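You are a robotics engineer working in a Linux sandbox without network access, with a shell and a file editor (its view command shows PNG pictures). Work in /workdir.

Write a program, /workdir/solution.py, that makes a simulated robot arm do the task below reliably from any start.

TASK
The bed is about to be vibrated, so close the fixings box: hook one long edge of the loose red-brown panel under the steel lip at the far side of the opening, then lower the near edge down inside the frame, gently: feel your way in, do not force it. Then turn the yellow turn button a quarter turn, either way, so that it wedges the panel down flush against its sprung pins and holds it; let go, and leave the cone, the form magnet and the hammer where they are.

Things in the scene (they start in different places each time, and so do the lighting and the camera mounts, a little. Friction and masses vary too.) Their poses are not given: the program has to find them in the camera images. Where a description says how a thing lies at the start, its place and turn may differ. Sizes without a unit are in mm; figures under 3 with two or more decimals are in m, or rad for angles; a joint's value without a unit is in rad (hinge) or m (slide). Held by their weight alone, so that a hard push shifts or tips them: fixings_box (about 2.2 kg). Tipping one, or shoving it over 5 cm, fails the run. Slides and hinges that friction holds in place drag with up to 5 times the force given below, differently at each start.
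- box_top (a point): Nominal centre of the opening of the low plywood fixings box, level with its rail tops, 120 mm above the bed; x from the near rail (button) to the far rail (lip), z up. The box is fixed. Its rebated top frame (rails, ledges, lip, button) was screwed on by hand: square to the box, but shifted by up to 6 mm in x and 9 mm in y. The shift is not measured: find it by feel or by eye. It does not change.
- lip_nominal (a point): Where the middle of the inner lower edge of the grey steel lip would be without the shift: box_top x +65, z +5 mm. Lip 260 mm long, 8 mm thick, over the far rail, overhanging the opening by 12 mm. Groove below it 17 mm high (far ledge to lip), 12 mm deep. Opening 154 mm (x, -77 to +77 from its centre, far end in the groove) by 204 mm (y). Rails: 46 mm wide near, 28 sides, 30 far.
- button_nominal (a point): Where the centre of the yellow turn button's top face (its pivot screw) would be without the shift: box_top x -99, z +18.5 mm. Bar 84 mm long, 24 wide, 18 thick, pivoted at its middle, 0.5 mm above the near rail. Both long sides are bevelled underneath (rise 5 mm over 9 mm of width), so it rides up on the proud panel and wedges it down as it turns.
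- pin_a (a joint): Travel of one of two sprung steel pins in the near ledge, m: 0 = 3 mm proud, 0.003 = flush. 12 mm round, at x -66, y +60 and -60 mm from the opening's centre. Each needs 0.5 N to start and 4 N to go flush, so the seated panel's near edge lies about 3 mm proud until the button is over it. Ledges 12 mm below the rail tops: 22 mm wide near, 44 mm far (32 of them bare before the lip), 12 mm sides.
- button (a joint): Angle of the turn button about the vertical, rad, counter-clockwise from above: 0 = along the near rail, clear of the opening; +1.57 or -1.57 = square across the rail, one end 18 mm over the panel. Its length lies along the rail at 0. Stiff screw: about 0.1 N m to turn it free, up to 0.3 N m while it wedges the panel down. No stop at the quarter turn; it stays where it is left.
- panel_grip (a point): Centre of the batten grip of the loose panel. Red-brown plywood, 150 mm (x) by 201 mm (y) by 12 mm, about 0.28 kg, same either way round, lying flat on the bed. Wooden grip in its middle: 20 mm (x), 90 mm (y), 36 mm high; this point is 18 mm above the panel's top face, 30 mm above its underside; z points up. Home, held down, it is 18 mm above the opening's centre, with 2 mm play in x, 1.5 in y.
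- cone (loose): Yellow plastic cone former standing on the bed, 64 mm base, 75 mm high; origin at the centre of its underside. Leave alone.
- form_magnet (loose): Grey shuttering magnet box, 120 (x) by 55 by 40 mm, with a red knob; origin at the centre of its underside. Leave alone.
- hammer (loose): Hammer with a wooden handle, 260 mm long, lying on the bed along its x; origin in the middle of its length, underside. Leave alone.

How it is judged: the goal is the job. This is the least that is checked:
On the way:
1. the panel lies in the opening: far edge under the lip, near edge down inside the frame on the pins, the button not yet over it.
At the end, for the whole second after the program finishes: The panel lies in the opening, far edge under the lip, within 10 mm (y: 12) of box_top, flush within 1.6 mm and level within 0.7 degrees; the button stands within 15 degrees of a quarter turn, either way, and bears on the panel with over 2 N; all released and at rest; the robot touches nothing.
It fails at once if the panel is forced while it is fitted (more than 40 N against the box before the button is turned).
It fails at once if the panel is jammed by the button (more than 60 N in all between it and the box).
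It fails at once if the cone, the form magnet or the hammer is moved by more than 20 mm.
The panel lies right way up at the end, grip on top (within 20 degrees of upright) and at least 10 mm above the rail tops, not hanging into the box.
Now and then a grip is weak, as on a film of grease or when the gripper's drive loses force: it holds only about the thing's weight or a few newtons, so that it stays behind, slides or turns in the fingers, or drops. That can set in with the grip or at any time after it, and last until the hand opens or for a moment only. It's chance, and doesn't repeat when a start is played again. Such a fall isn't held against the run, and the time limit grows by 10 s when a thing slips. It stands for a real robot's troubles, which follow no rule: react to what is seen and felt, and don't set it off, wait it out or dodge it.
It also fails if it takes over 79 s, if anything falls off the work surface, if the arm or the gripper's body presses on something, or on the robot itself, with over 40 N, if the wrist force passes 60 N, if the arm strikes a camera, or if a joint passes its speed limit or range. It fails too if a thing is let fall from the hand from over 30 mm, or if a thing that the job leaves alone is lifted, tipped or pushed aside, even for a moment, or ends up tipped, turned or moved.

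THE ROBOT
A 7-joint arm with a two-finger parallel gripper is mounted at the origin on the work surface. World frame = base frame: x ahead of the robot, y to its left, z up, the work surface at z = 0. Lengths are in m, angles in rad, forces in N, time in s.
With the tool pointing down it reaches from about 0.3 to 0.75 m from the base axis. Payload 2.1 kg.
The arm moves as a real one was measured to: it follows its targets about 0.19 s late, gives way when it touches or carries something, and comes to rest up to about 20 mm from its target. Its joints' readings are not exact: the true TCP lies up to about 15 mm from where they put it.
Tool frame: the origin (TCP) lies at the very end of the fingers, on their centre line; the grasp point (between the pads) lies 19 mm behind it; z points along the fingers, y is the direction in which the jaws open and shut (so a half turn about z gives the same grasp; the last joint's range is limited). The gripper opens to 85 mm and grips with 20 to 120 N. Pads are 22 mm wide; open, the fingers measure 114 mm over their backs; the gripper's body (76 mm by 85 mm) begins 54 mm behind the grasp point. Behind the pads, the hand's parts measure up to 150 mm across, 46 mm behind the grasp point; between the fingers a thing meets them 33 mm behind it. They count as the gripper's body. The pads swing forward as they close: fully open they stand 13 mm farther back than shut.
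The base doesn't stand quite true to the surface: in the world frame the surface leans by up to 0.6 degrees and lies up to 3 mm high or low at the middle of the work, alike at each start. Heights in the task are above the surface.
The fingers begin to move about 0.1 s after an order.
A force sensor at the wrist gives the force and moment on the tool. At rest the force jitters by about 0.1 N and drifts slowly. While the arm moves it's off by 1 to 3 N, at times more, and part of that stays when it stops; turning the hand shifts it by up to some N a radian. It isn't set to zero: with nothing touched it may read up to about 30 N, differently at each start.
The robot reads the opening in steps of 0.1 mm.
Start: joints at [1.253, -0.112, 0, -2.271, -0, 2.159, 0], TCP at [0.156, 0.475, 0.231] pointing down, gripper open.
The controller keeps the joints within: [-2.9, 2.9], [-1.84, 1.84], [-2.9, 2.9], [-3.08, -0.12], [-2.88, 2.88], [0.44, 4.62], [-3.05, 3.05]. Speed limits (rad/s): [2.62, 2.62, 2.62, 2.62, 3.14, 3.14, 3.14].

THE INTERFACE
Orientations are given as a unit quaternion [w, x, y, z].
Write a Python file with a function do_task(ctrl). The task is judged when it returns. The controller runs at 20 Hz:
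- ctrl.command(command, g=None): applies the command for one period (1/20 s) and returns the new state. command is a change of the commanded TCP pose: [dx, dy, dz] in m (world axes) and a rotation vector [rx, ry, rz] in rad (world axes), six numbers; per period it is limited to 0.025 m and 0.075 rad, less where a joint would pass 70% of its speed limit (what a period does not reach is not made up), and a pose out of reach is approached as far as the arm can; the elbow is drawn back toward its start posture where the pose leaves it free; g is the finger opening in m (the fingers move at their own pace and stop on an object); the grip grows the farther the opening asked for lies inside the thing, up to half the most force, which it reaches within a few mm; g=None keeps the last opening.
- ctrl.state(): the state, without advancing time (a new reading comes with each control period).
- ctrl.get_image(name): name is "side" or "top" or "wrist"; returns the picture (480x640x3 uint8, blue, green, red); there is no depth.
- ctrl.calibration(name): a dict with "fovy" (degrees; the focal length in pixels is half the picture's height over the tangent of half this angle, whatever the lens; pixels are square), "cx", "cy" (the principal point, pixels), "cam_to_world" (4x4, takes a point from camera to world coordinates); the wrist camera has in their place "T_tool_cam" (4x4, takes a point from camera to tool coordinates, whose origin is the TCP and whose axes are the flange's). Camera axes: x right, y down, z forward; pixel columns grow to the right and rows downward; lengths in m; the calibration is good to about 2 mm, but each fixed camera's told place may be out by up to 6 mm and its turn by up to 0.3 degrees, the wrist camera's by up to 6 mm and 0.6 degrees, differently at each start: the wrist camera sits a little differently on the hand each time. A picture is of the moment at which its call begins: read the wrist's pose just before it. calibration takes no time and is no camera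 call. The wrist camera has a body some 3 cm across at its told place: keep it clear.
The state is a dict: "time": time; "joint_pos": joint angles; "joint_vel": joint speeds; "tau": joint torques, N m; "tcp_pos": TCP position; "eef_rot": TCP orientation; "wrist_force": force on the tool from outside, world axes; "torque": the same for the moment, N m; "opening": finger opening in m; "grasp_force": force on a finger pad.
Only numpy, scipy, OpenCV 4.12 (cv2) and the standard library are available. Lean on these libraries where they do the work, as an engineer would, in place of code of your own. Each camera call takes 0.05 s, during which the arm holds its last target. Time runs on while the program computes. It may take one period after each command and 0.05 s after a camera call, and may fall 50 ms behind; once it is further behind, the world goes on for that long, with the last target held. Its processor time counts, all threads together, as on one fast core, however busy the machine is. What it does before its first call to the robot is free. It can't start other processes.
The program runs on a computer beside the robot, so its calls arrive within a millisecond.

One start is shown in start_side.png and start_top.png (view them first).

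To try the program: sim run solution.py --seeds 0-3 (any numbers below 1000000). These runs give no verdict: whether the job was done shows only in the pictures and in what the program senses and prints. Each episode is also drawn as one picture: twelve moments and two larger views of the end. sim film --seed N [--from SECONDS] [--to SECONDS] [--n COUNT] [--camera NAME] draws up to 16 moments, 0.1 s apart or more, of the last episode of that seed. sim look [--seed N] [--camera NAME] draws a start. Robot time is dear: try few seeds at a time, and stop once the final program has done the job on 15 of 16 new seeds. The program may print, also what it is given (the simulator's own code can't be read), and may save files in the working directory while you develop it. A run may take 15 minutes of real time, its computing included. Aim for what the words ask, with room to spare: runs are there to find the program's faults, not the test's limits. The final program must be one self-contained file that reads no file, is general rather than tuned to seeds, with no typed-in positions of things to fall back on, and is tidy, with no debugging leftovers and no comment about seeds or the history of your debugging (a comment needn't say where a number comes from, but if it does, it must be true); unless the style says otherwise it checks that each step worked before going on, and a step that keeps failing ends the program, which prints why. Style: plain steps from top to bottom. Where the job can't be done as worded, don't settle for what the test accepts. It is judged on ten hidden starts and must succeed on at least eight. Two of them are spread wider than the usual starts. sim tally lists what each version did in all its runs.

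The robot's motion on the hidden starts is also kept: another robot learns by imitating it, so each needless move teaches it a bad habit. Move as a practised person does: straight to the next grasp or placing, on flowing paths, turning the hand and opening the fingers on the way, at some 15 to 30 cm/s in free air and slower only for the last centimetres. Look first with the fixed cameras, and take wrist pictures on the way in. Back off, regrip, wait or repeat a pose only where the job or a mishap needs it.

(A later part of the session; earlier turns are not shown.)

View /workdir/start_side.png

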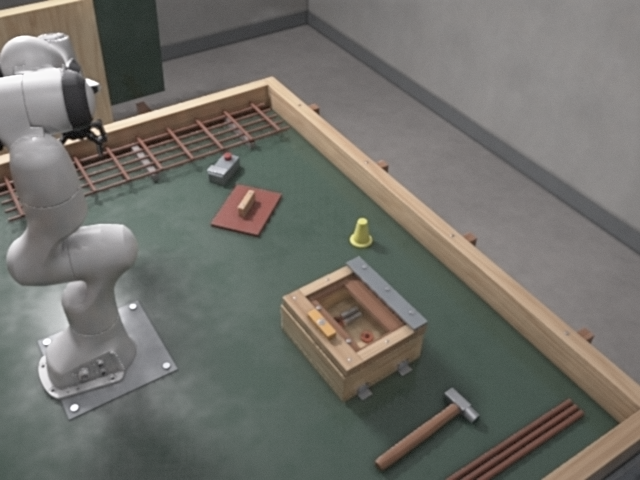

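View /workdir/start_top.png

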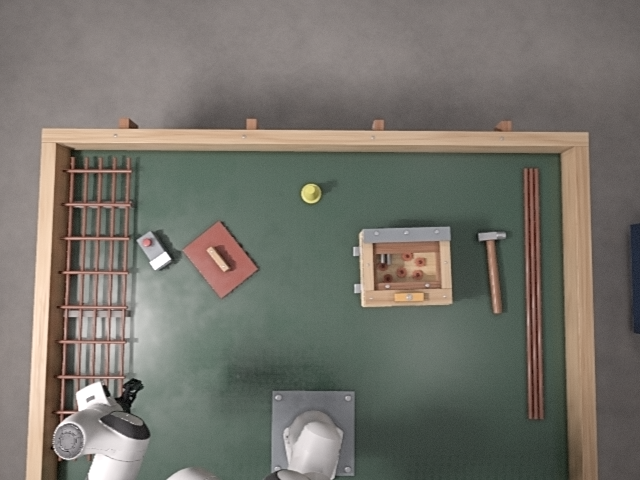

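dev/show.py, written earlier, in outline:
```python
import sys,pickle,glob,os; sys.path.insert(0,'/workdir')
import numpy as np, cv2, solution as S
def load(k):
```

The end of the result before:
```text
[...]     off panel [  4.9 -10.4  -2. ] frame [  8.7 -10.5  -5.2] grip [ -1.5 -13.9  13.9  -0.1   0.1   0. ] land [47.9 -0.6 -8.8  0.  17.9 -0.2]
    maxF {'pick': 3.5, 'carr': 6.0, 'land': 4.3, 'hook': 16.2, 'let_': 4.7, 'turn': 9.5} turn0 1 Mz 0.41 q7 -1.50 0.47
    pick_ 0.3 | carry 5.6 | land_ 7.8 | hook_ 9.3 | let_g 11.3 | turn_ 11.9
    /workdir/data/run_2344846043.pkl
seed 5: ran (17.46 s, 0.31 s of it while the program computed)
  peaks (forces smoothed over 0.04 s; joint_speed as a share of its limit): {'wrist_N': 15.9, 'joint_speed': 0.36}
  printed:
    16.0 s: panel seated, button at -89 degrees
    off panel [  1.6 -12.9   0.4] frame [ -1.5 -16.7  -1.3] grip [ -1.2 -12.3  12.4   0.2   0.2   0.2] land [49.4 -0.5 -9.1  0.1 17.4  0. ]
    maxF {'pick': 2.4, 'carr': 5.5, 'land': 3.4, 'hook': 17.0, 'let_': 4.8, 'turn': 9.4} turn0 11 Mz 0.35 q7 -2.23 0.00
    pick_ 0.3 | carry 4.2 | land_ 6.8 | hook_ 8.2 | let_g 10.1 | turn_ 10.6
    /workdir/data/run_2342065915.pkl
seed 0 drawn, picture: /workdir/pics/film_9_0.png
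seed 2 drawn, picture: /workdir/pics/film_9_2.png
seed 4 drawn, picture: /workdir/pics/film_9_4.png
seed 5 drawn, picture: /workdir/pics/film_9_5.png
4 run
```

```bash
cd /workdir; python3 dev/show.py 2350971336 s 7.5 13 2;  python3 dev/show.py 2350971336 f 9 13; python3 dev/show.py 2350971336 i 9.4 13 1
```

View /workdir/pics/m.png

```text
 7.50 carr| 160.2 -207.5   56.1   10.3    4.9   -0.3 |err   -3.7    3.1    0.1|F   -0.8    1.0   -3.1   0.11  -0.18  -0.01| 18.9 61
 7.65 carr| 141.1 -177.1   54.8    8.7    5.3   -0.8 |err   -3.8    0.2    0.4|F   -1.2    0.9   -2.8   0.15  -0.15  -0.01| 18.9 61
 7.80 carr| 122.6 -144.4   53.5    6.7    5.6   -0.6 |err   -2.0   -3.6    1.0|F   -1.6    0.9   -2.6   0.14  -0.17  -0.02| 18.9 61
 7.90 carr| 109.9 -120.9   52.3    5.8    5.9   -0.5 |err   -1.8   -2.6    0.9|F   -1.9   -0.5   -2.8   0.08  -0.23  -0.01| 18.9 61
 8.05 carr|  89.3  -85.1   50.4    4.1    6.3   -0.5 |err   -2.1   -0.6    0.6|F   -1.5    1.3   -2.5   0.15  -0.22  -0.01| 18.9 61
 8.20 carr|  64.0  -58.7   48.5    1.7    6.8   -0.1 |err   -2.8   -1.7    1.4|F   -1.2    1.3   -2.5   0.21  -0.21  -0.02| 18.9 61
 8.35 carr|  46.5  -35.0   47.2    0.8    7.1   -0.2 |err   -5.8   -3.2    2.3|F   -1.9    1.9   -2.8   0.22  -0.15  -0.03| 18.9 61
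 8.50 carr|  37.9  -17.5   47.8    0.4    7.6    0.4 |err   -8.6   -3.5    2.1|F   -2.3    1.4   -2.8   0.18  -0.10  -0.02| 18.9 61
 8.65 land|  40.2  -11.3   37.7   -0.1   10.0    0.5 |err   -4.5   -1.8    3.4|F   -1.5    1.0   -2.6   0.12  -0.28  -0.02| 18.9 61
 8.80 land|  46.3   -7.6   23.6   -0.9   12.6    0.2 |err   -0.6   -1.9    0.3|F   -0.7    0.7   -2.7   0.07  -0.48  -0.01| 18.9 61
 8.95 land|  49.5   -3.1   11.8   -0.9   14.2    0.1 |err    3.7    1.1   -5.1|F   -1.0    0.8   -3.6   0.09  -0.61  -0.02| 18.9 61
 9.10 land|  47.8   -1.4    7.2   -0.6   15.8   -0.1 |err    1.1    1.2   -4.7|F   -1.3    0.8   -3.5   0.09  -0.62  -0.01| 18.9 61
 9.20 land|  49.7   -0.2    7.5   -0.5   16.2   -0.0 |err    1.0    1.3   -2.0|F   -0.0    0.3   -0.0   0.01  -0.01  -0.01| 18.9 61
 9.35 land|  51.7   -0.2    6.1   -0.4   16.5    0.1 |err    3.0    1.2   -0.2|F    0.2    0.4    0.7   0.00  -0.05  -0.01| 18.9 61
 9.50 land|  50.3   -0.9    0.8   -0.4   17.0   -0.1 |err    2.0    0.5    1.0|F   -0.3    0.1    0.2  -0.02  -0.04  -0.00| 18.9 61
 9.60 land|  49.1   -1.3   -3.0   -0.3   17.3   -0.2 |err    0.4   -0.1    1.4|F   -0.1    0.0    0.1  -0.01  -0.05  -0.00| 18.9 61
 9.75 land|  47.6   -2.3   -8.7   -0.1   17.8   -0.4 |err   -1.6   -1.4    1.8|F    0.0    0.1    0.1  -0.01  -0.08  -0.01| 18.9 61
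 9.90 hook|  49.3   -0.4   -9.7    0.1   17.6   -0.0 |err   -1.7   -1.4    2.5|F   -0.4   -0.2    1.6   0.07   0.03   0.03| 18.9 61
10.00 hook|  50.4    0.1  -10.0    0.1   17.4    0.0 |err   -0.6   -0.6    3.8|F   -0.9    0.0    2.6   0.10   0.13   0.02| 18.9 61
10.15 hook|  53.4   -0.4  -10.0   -0.1   17.1    0.1 |err   -3.4   -0.0    3.9|F   -1.2    0.1    2.9   0.09   0.22   0.02| 18.9 61
10.30 hook|  60.3   -0.2   -9.8   -0.3   16.8    0.3 |err   -4.2    0.2    3.9|F   -1.1   -0.2    3.3  -0.09   0.27   0.02| 18.9 62
10.40 hook|  65.7   -0.2   -9.8   -0.4   16.7    0.4 |err   -2.7    0.1    3.9|F   -1.5   -0.7    4.7  -0.37   0.38   0.06| 18.9 62
10.55 hook|  73.3   -1.6   -4.4   -1.0   16.2    1.3 |err   -1.1    0.1    3.8|F   -2.6   -1.8    6.8  -0.68   0.89   0.20| 18.9 62
10.70 let_|   7.1  -14.2   35.7    1.0   15.9    0.5 |err   -1.5   -0.4    5.1|F   -4.2   -3.6    9.6  -1.02   1.35   0.04| 18.9 62
10.80 let_|   7.1  -14.2   35.7    1.1   15.9    0.5 |err   -2.0   -0.6    6.6|F   -2.1   -1.5    6.2  -0.42   0.74  -0.02| 24.8 0
10.90 let_|   6.3  -13.5   35.2    1.2   15.9    0.4 |err   -1.8   -0.2    4.7|F   -1.0   -0.1    3.9  -0.03   0.41  -0.01| 39.6 0
11.00 let_|   6.2  -13.4   35.2    1.2   15.9    0.4 |err   -1.8    0.6    2.4|F   -0.6    0.3    3.7   0.05   0.32  -0.01| 49.9 0
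11.10 let_|   8.2  -14.1   36.1    1.0   15.7    0.4 |err   -0.9    0.2    1.3|F   -0.9    0.2    3.3   0.03   0.31   0.00| 50.0 0
11.20 let_|  12.7  -13.6   40.2    0.9   15.3    0.7 |err    1.8   -0.1   -0.9|F   -0.5    0.2    3.2   0.02   0.28   0.00| 50.0 0
11.35 find|   6.4   -9.6   45.9    2.2   -3.0   -1.2 |err    2.7    1.1   -7.5|F   -0.5    0.1    2.8   0.03   0.25  -0.00| 50.0 0
11.45 find|   2.0   -8.9   61.5    2.4   -2.7   -1.3 |err    1.7    1.4   -6.0|F   -0.1    0.2    3.0   0.01   0.28   0.01| 50.0 0
11.55 find|  -2.1   -5.3   82.7    2.8   -3.6   -0.9 |err    3.6    2.7   -3.6|F    0.6    0.0    3.3  -0.01   0.24   0.00| 50.0 0
11.65 find| -10.1    0.3  104.7    3.0   -5.6   -0.5 |err    7.5    4.2   -1.7|F    0.8   -0.5    2.9  -0.02   0.24  -0.00| 50.0 0
11.75 find| -23.1    7.1  128.2    2.8   -8.3   -0.9 |err    8.4    3.2   -0.5|F    0.7    0.1    3.4  -0.04   0.33   0.00| 50.0 0
11.85 find| -39.1   17.0  152.4    2.6  -11.6   -1.2 |err    7.2    4.7    3.0|F    0.4   -0.1    4.7   0.04   0.42  -0.00| 50.0 0
11.95 find| -56.6   24.0  172.0    2.6  -14.4   -1.2 |err    2.1    7.2    6.5|F   -0.8    1.1    6.0   0.12   0.56   0.01| 50.0 0
12.05 find| -68.3   23.6  184.9    2.5  -16.4   -1.4 |err   -3.9    5.4    9.2|F   -1.5    0.8    5.5   0.10   0.66   0.00| 50.0 0
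12.15 find| -72.3   20.0  191.1    2.1  -17.4   -1.5 |err   -6.3   -0.6    9.8|F   -1.2    0.4    4.8   0.03   0.67   0.01| 50.0 0
12.25 find| -71.5   19.7  192.3    1.9  -17.9   -1.4 |err   -5.4   -4.8    7.7|F   -0.3    0.1    4.2   0.03   0.63   0.00| 50.0 0
 9.05 land  PANEL 1.00  472.1  266.0  160.9  -12.0   15.6   -0.5 | d    0.0   -0.0    0.1    0.0   -0.0   -0.0 | sd    0.1    0.1    0.3
 9.05 land  FRAME 0.94  492.1  263.2  120.7  -11.1    0.8   -0.5 | d    0.5    0.1    0.3   -0.0    0.0   -0.0 | sd    0.3    0.4    1.1
 9.25 land  PANEL 0.98  474.2  267.1  160.9  -11.8   17.0   -0.6 | d    0.0   -0.3   -0.0   -0.1   -0.0    0.0 | sd    0.1    0.1    0.3
 9.25 land  FRAME 1.00  492.2  263.1  120.7  -11.1    0.8   -0.5 | d    0.1   -0.0   -0.0   -0.0   -0.0   -0.0 | sd    0.3    0.4    1.1
 9.45 land  PANEL 0.93  476.1  266.4  158.4  -11.8   17.4   -0.5 | d    0.0   -0.2   -0.1   -0.1   -0.0    0.0 | sd    0.1    0.2    0.3
 9.45 land  FRAME 1.00  492.0  263.0  120.5  -11.1    0.8   -0.5 | d   -0.1   -0.2   -0.2   -0.0   -0.0    0.0 | sd    0.3    0.5    1.1
 9.65 land  PANEL 0.95  473.8  266.2  151.4  -11.6   18.1   -0.8 | d    0.0    0.2   -0.0   -0.0   -0.0    0.0 | sd    0.1    0.1    0.3
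 9.65 land  FRAME 1.00  492.0  263.1  120.3  -11.2    0.8   -0.5 | d   -0.0    0.1   -0.2   -0.1   -0.0    0.0 | sd    0.3    0.4    1.1
 9.85 hook  PANEL 1.00  472.4  265.4  144.8  -11.3   18.6   -0.9 | d    0.1    0.4   -0.1    0.1   -0.0    0.1 | sd    0.1    0.1    0.3
 9.85 hook  FRAME 1.00  491.9  263.2  120.2  -11.2    0.8   -0.5 | d   -0.1    0.1   -0.1    0.0    0.0    0.0 | sd    0.3    0.4    1.2
10.05 hook  PANEL 0.77  474.9  266.0  144.4  -11.3   18.2   -0.5 | d    0.0   -0.6    0.0   -0.1   -0.0    0.0 | sd    0.1    0.2    0.3
10.05 hook  FRAME 0.97  491.9  263.2  120.3  -11.1    0.8   -0.5 | d   -0.1   -0.0    0.1    0.0    0.0    0.0 | sd    0.3    0.4    1.2
10.25 hook  PANEL 0.75  479.5  265.6  144.0  -11.4   17.8   -0.4 | d    0.1   -0.0   -0.0   -0.0   -0.0   -0.0 | sd    0.2    0.2    0.3
10.25 hook  FRAME 0.97  491.9  263.0  120.3  -11.1    0.8   -0.5 | d    0.1   -0.1   -0.1    0.0   -0.0    0.0 | sd    0.3    0.5    1.3
10.45 hook  PANEL 0.55  489.5  263.1  143.6  -12.0   17.5   -0.3 | d   -0.1   -0.8    0.1   -0.3    0.0   -0.1 | sd    0.2    0.2    0.4
10.45 hook  PANEL 0.87  490.8  263.0  147.9  -12.3   17.5    0.7 | d   -0.1   -0.7    4.6   -0.6    0.1    1.0 | sd    1.0    0.3    3.6
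10.45 hook  FRAME 0.90  491.4  263.1  119.4  -11.1    1.0   -0.5 | d   -0.5   -0.0   -0.9    0.0    0.2   -0.0 | sd    0.5    0.9    1.1
10.65 hook  PANEL 0.30  496.6  261.7  146.4  -11.8   17.0    1.0 | d    0.4    0.0   -0.8    0.3   -0.2    0.3 | sd    0.2    0.2    0.4
10.65 hook  PANEL 0.82  487.8  262.4  132.7  -12.4   19.5    0.6 | d   -4.0   -1.3  -16.5   -0.3    2.3    0.0 | sd    0.6    0.2    1.1
11.25 let_  PANEL 0.59  484.0  263.9  136.8  -12.7   20.4   -0.1 | d   -5.2    0.7    2.5   -0.3    0.9   -0.5 | sd    1.2    0.3    1.9
11.25 let_  FRAME 1.00  491.2  263.1  119.6  -11.0    1.0   -0.5 | d   -0.2   -0.0    0.2    0.1    0.0    0.1 | sd    0.4    1.2    0.8
12.30 find  PANEL 0.78  485.0  259.6  113.7  -11.3  -10.8    2.4 | d    0.9    1.2    0.7    1.4    2.8   -4.5 | sd    0.3    0.7    2.6
12.30 find  PANEL 0.77  490.8  258.7  114.7  -11.2   12.7    1.1 | d   -1.1    3.2    1.3   -2.1   -3.0   -9.0 | sd    0.4    0.7    2.6
12.30 find  PANEL 0.50  502.1  236.5  205.8 -101.3    0.9  -57.7 | d    4.2   -0.7    0.5   -6.9   -4.4    0.9 | sd    1.5    3.0    2.1
12.30 find  PANEL 0.51  469.6  244.2  207.2 -100.9    2.6   56.0 | d    2.9    0.8    0.7    5.1   -2.8   -0.5 | sd    1.6    2.8    1.9
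```

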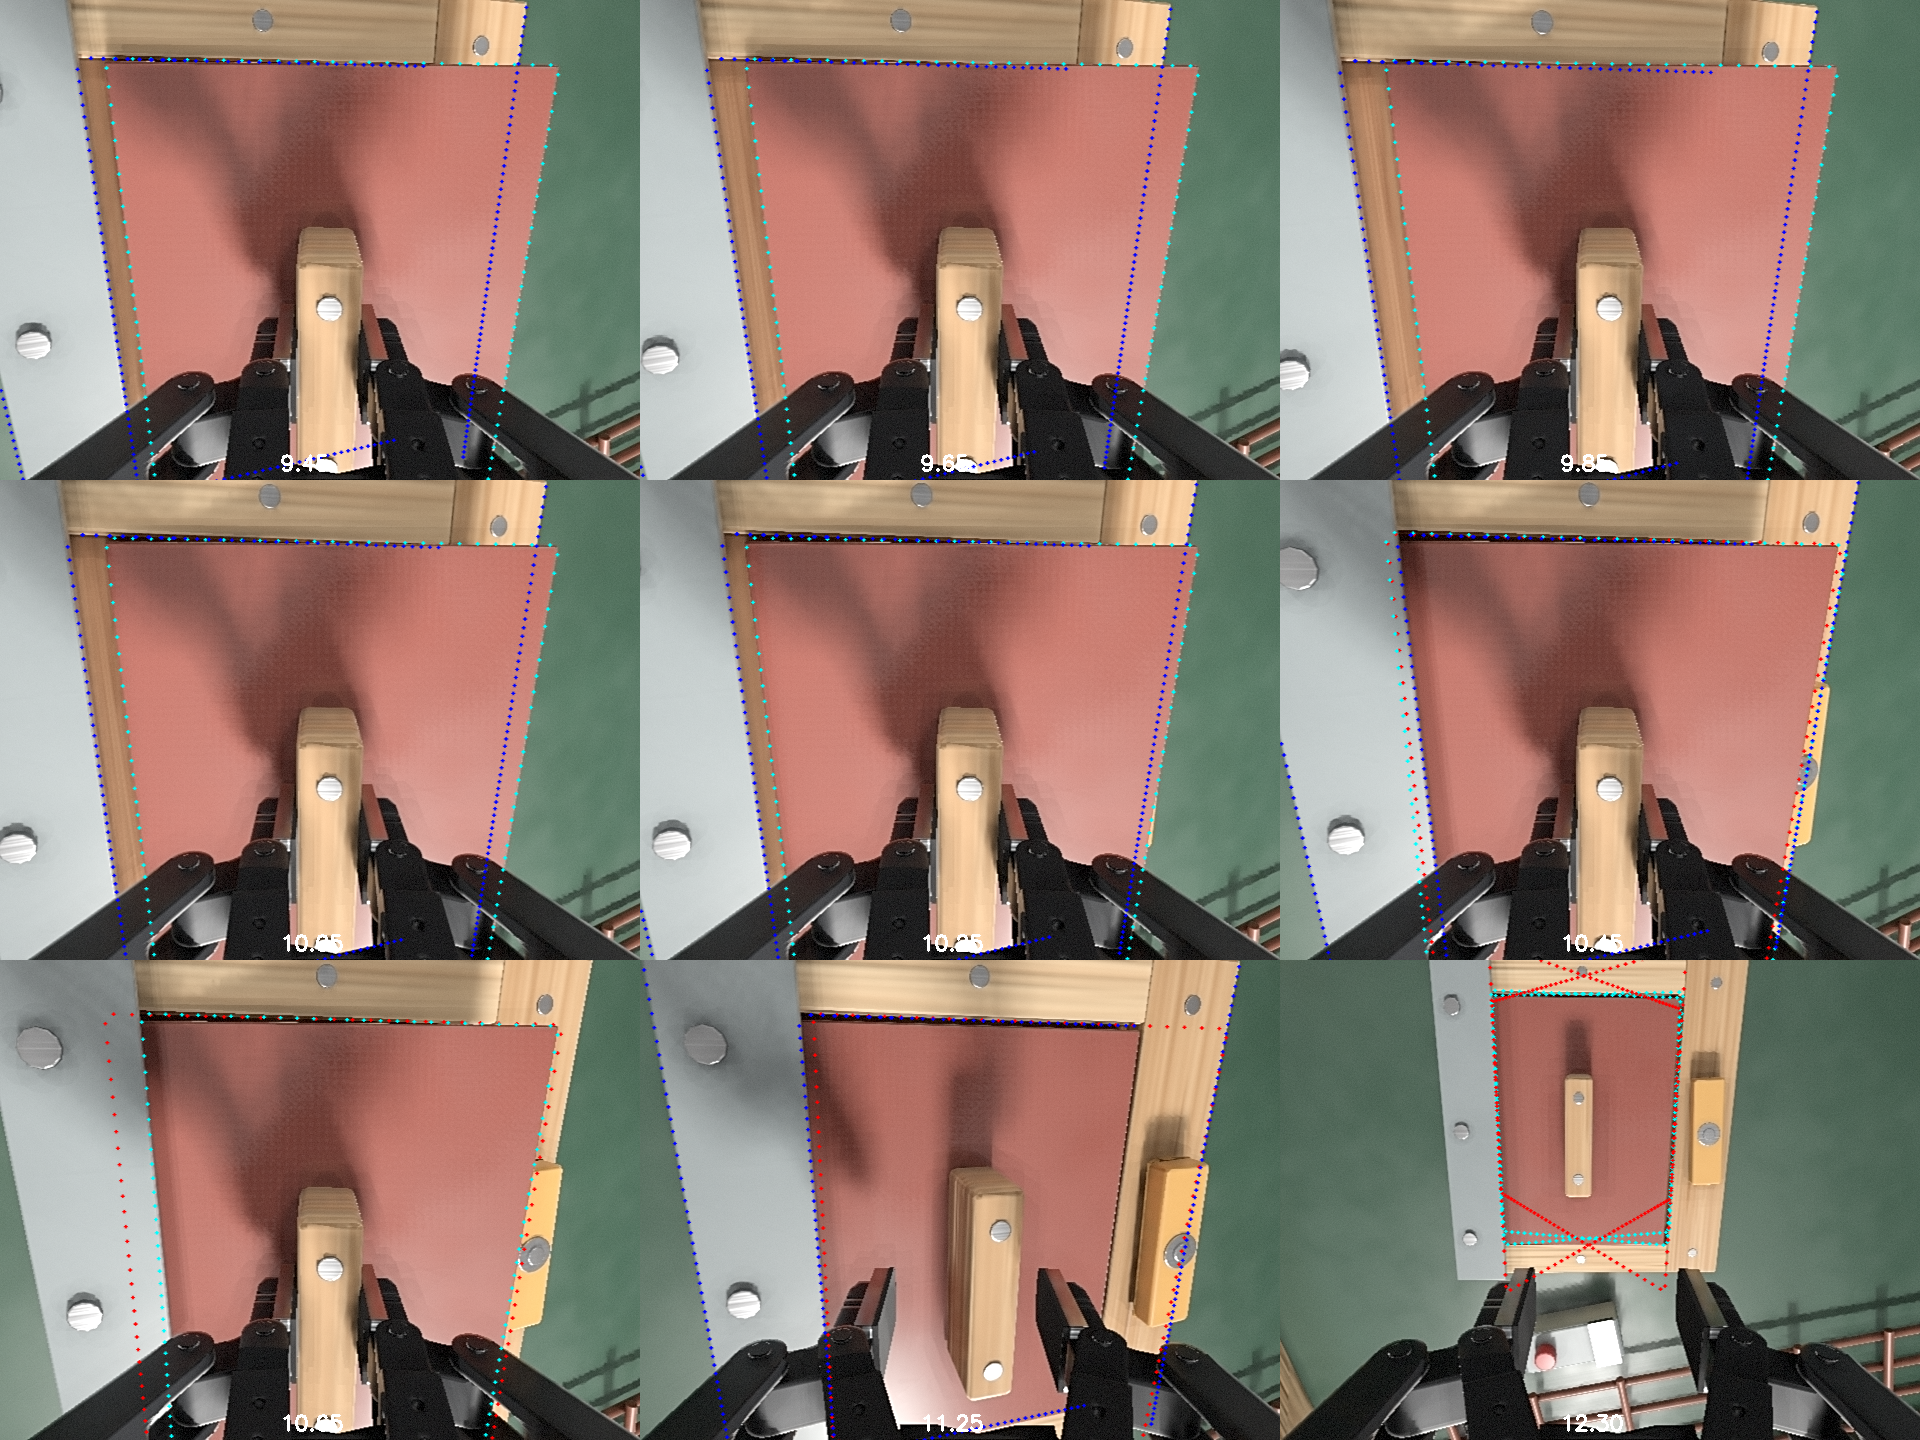

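```bash
cd /workdir; python3 dev/show.py 2342065915 s 7.6 12.5 2; python3 dev/show.py 2344846043 s 9.2 11.4 2; cat > dev/t2.py <<'E'
from show import *
out=[]
for k in ('2350971336','2342065915','2344846043'):
    L=load(k); x=[x for x in L['fits'] if x['ph']=='carry_to_box'][0]
    img,cal,cam,t=L['imgs'][x['i']]; v=S.View(img,cal,cam); T=x['r'][0]
    for z in (36,0):
        pl=(T@S.pose(-30,-60,z))[:,[0,1,3]]*(1e-4,1e-4,1)
        w=cv2.warpPerspective(img,v.K@S.inv(cam)[:3]@pl,(600,600),flags=cv2.INTER_CUBIC|cv2.WARP_INVERSE_MAP)[:,150:450].copy()
        for y in (150,300): cv2.line(w,(0,y),(300,y),(255,0,0))
        for y in (50,150,250): cv2.line(w,(y,0),(y,600),(255,0,0))
        out.append(w)
cv2.imwrite('pics/z.png',np.hstack(out))
E
python3 dev/t2.py
```

View /workdir/pics/z.png

```text
 7.69 land|  51.1    2.0    3.1    1.1   16.7    0.3 |err    2.3   -0.7    0.5|F   -0.2    0.3    0.2   0.07   0.05  -0.00| 19.0 60
 7.79 land|  50.1    1.7   -0.2    0.9   17.0    0.3 |err    1.3   -0.3    1.8|F    0.0    0.3    0.6   0.05   0.02  -0.00| 19.0 60
 7.94 land|  47.5    1.0   -6.9    0.5   17.5    0.4 |err   -1.2   -0.4    2.1|F    0.3    0.2    0.1   0.03   0.00   0.00| 19.0 60
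 8.09 land|  48.1   -0.7   -8.7    0.2   17.6    0.1 |err   -2.4   -0.1    2.5|F    0.1    0.4    2.1  -0.01   0.11  -0.01| 19.0 61
 8.19 land|  49.4   -0.5   -9.1    0.1   17.4    0.0 |err   -1.2    0.2    4.3|F   -0.3    0.5    2.9  -0.08   0.23  -0.05| 19.0 61
 8.34 hook|  50.3   -0.6   -9.3   -0.0   17.3   -0.0 |err   -0.5   -0.2    4.9|F   -1.1    0.9    5.4  -0.06   0.44  -0.07| 19.0 61
 8.49 hook|  52.9   -0.8   -9.2   -0.0   16.9   -0.1 |err   -1.7   -0.5    5.0|F   -1.0    0.4    4.9  -0.19   0.43  -0.05| 19.0 61
 8.59 hook|  55.6   -0.4   -9.1   -0.0   16.7   -0.1 |err   -3.7   -0.3    4.8|F   -1.3    0.6    4.3  -0.19   0.43  -0.05| 19.0 61
 8.74 hook|  64.7   -1.0   -9.0   -0.1   16.2   -0.3 |err   -2.5   -0.0    4.6|F   -0.8    0.3    5.3  -0.15   0.49  -0.04| 19.0 61
 8.89 hook|  72.9   -1.6   -8.8    0.0   15.6   -0.2 |err    0.5   -0.8    4.3|F   -1.2    0.5    6.9  -0.03   0.68  -0.04| 19.0 61
 8.99 hook|  73.2   -1.5   -8.7    0.0   15.8   -0.1 |err    0.3   -1.2    4.3|F   -3.8    0.8    7.7   0.02   1.27  -0.03| 19.0 61
 9.14 hook|  73.2   -1.6   -8.9   -0.1   15.8    0.2 |err   -1.4   -1.3    4.4|F   -5.6    1.5    9.7   0.09   1.83  -0.04| 19.0 62
 9.29 hook|  73.4   -1.9   -8.8   -0.2   15.4    0.4 |err   -0.8   -1.4    6.2|F   -7.0    2.4   10.5   0.27   2.29  -0.04| 19.0 62
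 9.39 hook|  74.1   -2.5   -9.0   -0.3   14.2    0.2 |err   -0.3   -1.7    7.4|F   -9.6    4.2   13.4   0.82   3.26  -0.10| 19.0 62
 9.54 hook|  75.4   -3.6   -9.1   -0.4   10.5   -0.2 |err    0.5   -2.8    6.2|F   -7.0    2.4    9.5   0.79   2.18   0.11| 19.0 61
 9.69 hook|  74.8   -2.7   -9.8   -0.3    7.6   -0.1 |err    0.1   -2.6    5.0|F   -4.5    1.1    7.7   0.56   1.33   0.20| 19.0 61
 9.79 hook|  75.4   -2.5   -9.7   -0.3    5.9   -0.1 |err    0.1   -2.5    4.8|F   -4.1    0.5    7.2   0.46   1.35   0.21| 19.0 61
 9.94 hook|  75.5   -2.0   -9.9   -0.2    3.3   -0.1 |err    0.2   -2.1    4.0|F   -3.4    0.3    5.7   0.33   1.00   0.14| 19.0 61
10.09 hook|  75.3   -2.0  -10.0   -0.4    1.4   -0.1 |err   -0.3   -1.4    3.4|F   -2.3    0.0    5.0   0.26   0.68   0.06| 19.0 61
10.19 let_|  -1.0  -13.4   15.6   -0.4    1.0   -0.1 |err   -0.8   -0.9    3.0|F   -1.2   -0.2    4.0   0.17   0.48  -0.05| 19.0 61
10.29 let_|  -3.1  -12.1   14.5   -0.4    1.0    0.0 |err   -1.8   -0.4    2.8|F   -1.0   -0.0    2.3   0.05   0.59  -0.09| 32.2 0
10.39 let_|  -3.9  -11.0   13.7   -0.4    1.1    0.1 |err   -3.7    1.4    0.6|F   -0.7    0.2    2.1   0.03   0.61  -0.10| 47.1 0
10.49 let_|  -3.5  -10.5   14.2   -0.3    1.0    0.2 |err   -3.4    2.5   -0.7|F   -0.7    0.4    1.8   0.04   0.60  -0.12| 50.0 0
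10.59 let_|  -2.6  -10.7   17.2   -0.3    0.7    0.1 |err   -2.8    2.8   -0.8|F   -0.7    0.3    1.5   0.03   0.62  -0.11| 50.0 0
10.74 turn|  -1.5  -11.0   29.9   -0.4    0.4    0.1 |err    0.1    1.7   -6.3|F   -0.5    0.7    1.5   0.03   0.62  -0.11| 50.0 0
10.89 turn|  -4.0  -10.3   48.5   -0.0    0.4    0.3 |err    1.1    1.6   -4.7|F   -0.6    0.3    1.6   0.03   0.61  -0.11| 50.0 0
11.04 turn| -15.5  -11.5   62.9    2.3    0.2    0.2 |err    9.8   -1.5    3.7|F    0.2    0.3    3.3   0.02   0.53  -0.12| 50.0 0
11.19 turn| -50.3   -8.8   61.7    5.9    1.2    0.8 |err   11.7   -4.0    3.3|F    0.0    0.3    2.6  -0.00   0.57  -0.11| 50.0 0
11.34 turn| -85.5   -4.5   56.9    9.0    0.6    0.7 |err    4.1   -3.7    0.6|F   -1.1   -0.1    2.1  -0.02   0.66  -0.12| 50.0 0
11.44 turn|-101.2    0.4   53.3   10.3    0.0    0.4 |err   -2.3   -1.3    2.9|F   -0.6    0.4    0.5   0.02   0.04  -0.00| 50.0 0
11.54 turn|-108.6    5.0   45.9   11.0   -0.1    0.2 |err   -8.8    3.3    6.6|F   -0.2    0.6    0.8   0.07   0.03  -0.01| 50.0 0
11.64 turn|-109.2    6.6   34.9   11.2   -0.3    0.1 |err  -11.1    6.3    8.3|F    0.4    1.0    0.7   0.08   0.00  -0.01| 50.0 0
11.74 turn|-107.4    6.0   23.3   11.3   -0.2   -0.0 |err   -9.7    6.5    6.6|F    0.8    0.4   -0.2   0.06  -0.05  -0.02| 50.0 0
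11.84 turn|-106.8    5.0   12.8   11.3    0.1    0.1 |err   -8.1    5.5    1.3|F    1.1    0.2   -0.3   0.05  -0.06  -0.02| 50.0 0
11.94 turn|-106.5    4.2    6.8   11.3    0.2    0.1 |err   -7.9    4.7   -3.4|F    1.1    0.3   -0.7   0.05  -0.06  -0.02| 50.0 0
12.04 turn|-105.1    3.3    6.3   11.3    0.2    0.1 |err   -7.1    3.8   -4.0|F    0.9    0.5   -0.5   0.05  -0.05  -0.01| 50.0 0
12.14 turn|-102.8    2.2    8.2   11.3   -0.1   -0.1 |err   -4.9    2.8   -1.3|F    1.0    0.6    0.3   0.06  -0.07  -0.02| 50.0 0
12.24 turn|-101.6    1.5    8.9   11.3   -0.2   -0.2 |err   -3.0    1.8    1.2|F    1.1    0.5    0.4   0.06  -0.07  -0.03| 50.0 0
12.34 turn|-101.5    1.3    7.9   11.3   -0.1   -0.1 |err   -2.5    1.4    1.6|F    0.7    0.5    0.2   0.06  -0.04  -0.03| 50.0 0
12.44 turn|-101.2    1.0    6.5   11.3    0.0   -0.1 |err   -2.5    1.2    0.5|F    0.9    0.4   -0.0   0.06  -0.05  -0.02| 50.0 0
 9.24 land|  48.9   -0.5   -4.3   -0.2   17.6   -0.2 |err   -0.2    0.1    3.6|F    0.1   -0.2    0.5  -0.00  -0.01   0.01| 19.0 60
 9.39 hook|  48.3    0.1   -8.9    0.2   17.8   -0.0 |err   -1.9   -0.2    2.4|F   -0.7   -0.9    4.8   0.20   0.30   0.09| 19.0 61
 9.54 hook|  50.4    1.7   -8.7    0.2   17.5    0.1 |err   -0.5    0.4    4.8|F   -0.9   -1.4    3.5  -0.11   0.29   0.13| 19.0 60
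 9.64 hook|  51.2    1.6   -8.9    0.2   17.4    0.1 |err   -2.6    0.3    5.1|F   -1.2   -1.2    4.3  -0.00   0.41   0.14| 19.0 61
 9.79 hook|  55.8    1.8   -9.0    0.0   16.9    0.3 |err   -5.6    0.6    5.1|F   -1.4   -1.3    4.2  -0.02   0.44   0.11| 19.0 61
 9.94 hook|  64.7    1.8   -8.7   -0.2   16.4    0.4 |err   -4.7    1.0    4.8|F   -1.3   -1.2    4.7  -0.18   0.48   0.11| 19.0 61
10.04 hook|  70.2    1.7   -8.7   -0.2   16.1    0.5 |err   -2.3    1.3    4.5|F   -2.0   -1.7    5.8  -0.37   0.61   0.13| 19.0 61
10.19 hook|  72.7    1.6   -8.3   -0.2   16.0    0.5 |err   -0.8    1.3    4.5|F   -4.2   -1.7    7.4  -0.49   1.32   0.18| 19.0 61
10.34 hook|  72.7    1.7   -8.2   -0.2   16.0    0.4 |err   -2.0    1.4    4.8|F   -5.4   -1.4    7.8  -0.40   1.68   0.16| 19.0 61
10.44 hook|  72.8    1.7   -8.3   -0.1   15.9    0.4 |err   -2.3    1.4    5.2|F   -6.8   -1.2    9.4  -0.29   2.16   0.12| 19.0 61
10.59 hook|  73.2    2.0   -8.4    0.0   15.0    0.2 |err   -1.3    1.4    7.2|F   -9.4   -2.5   11.9  -0.44   3.04  -0.00| 19.0 61
10.74 hook|  76.9    3.2   -8.6    0.4   11.2    0.4 |err    2.3    2.4    6.9|F   -8.2   -2.7   11.3  -0.52   2.58   0.04| 19.0 61
10.84 hook|  77.4    3.5   -8.4    0.5    9.0    0.4 |err    3.4    2.9    6.0|F   -5.0   -1.3    8.6  -0.29   1.53  -0.10| 19.0 61
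10.99 hook|  74.6    1.7  -10.0    0.2    6.7    0.4 |err    2.9    2.9    5.2|F   -2.7    0.5    6.8  -0.00   0.92  -0.05| 19.0 61
11.14 hook|  75.0    1.0  -10.5    0.1    4.1    0.4 |err    2.3    2.5    4.7|F   -2.4    0.7    6.9   0.13   0.79  -0.05| 19.0 61
11.24 hook|  75.3    1.0  -10.4    0.2    2.6    0.3 |err    1.3    2.1    4.1|F   -2.2    0.6    5.8   0.27   0.66  -0.02| 19.0 61
11.39 let_|  -0.7  -12.9   17.1    0.3    1.2    0.1 |err    0.2    1.1    3.3|F   -1.2    0.9    4.5   0.37   0.41   0.02| 19.0 61
```

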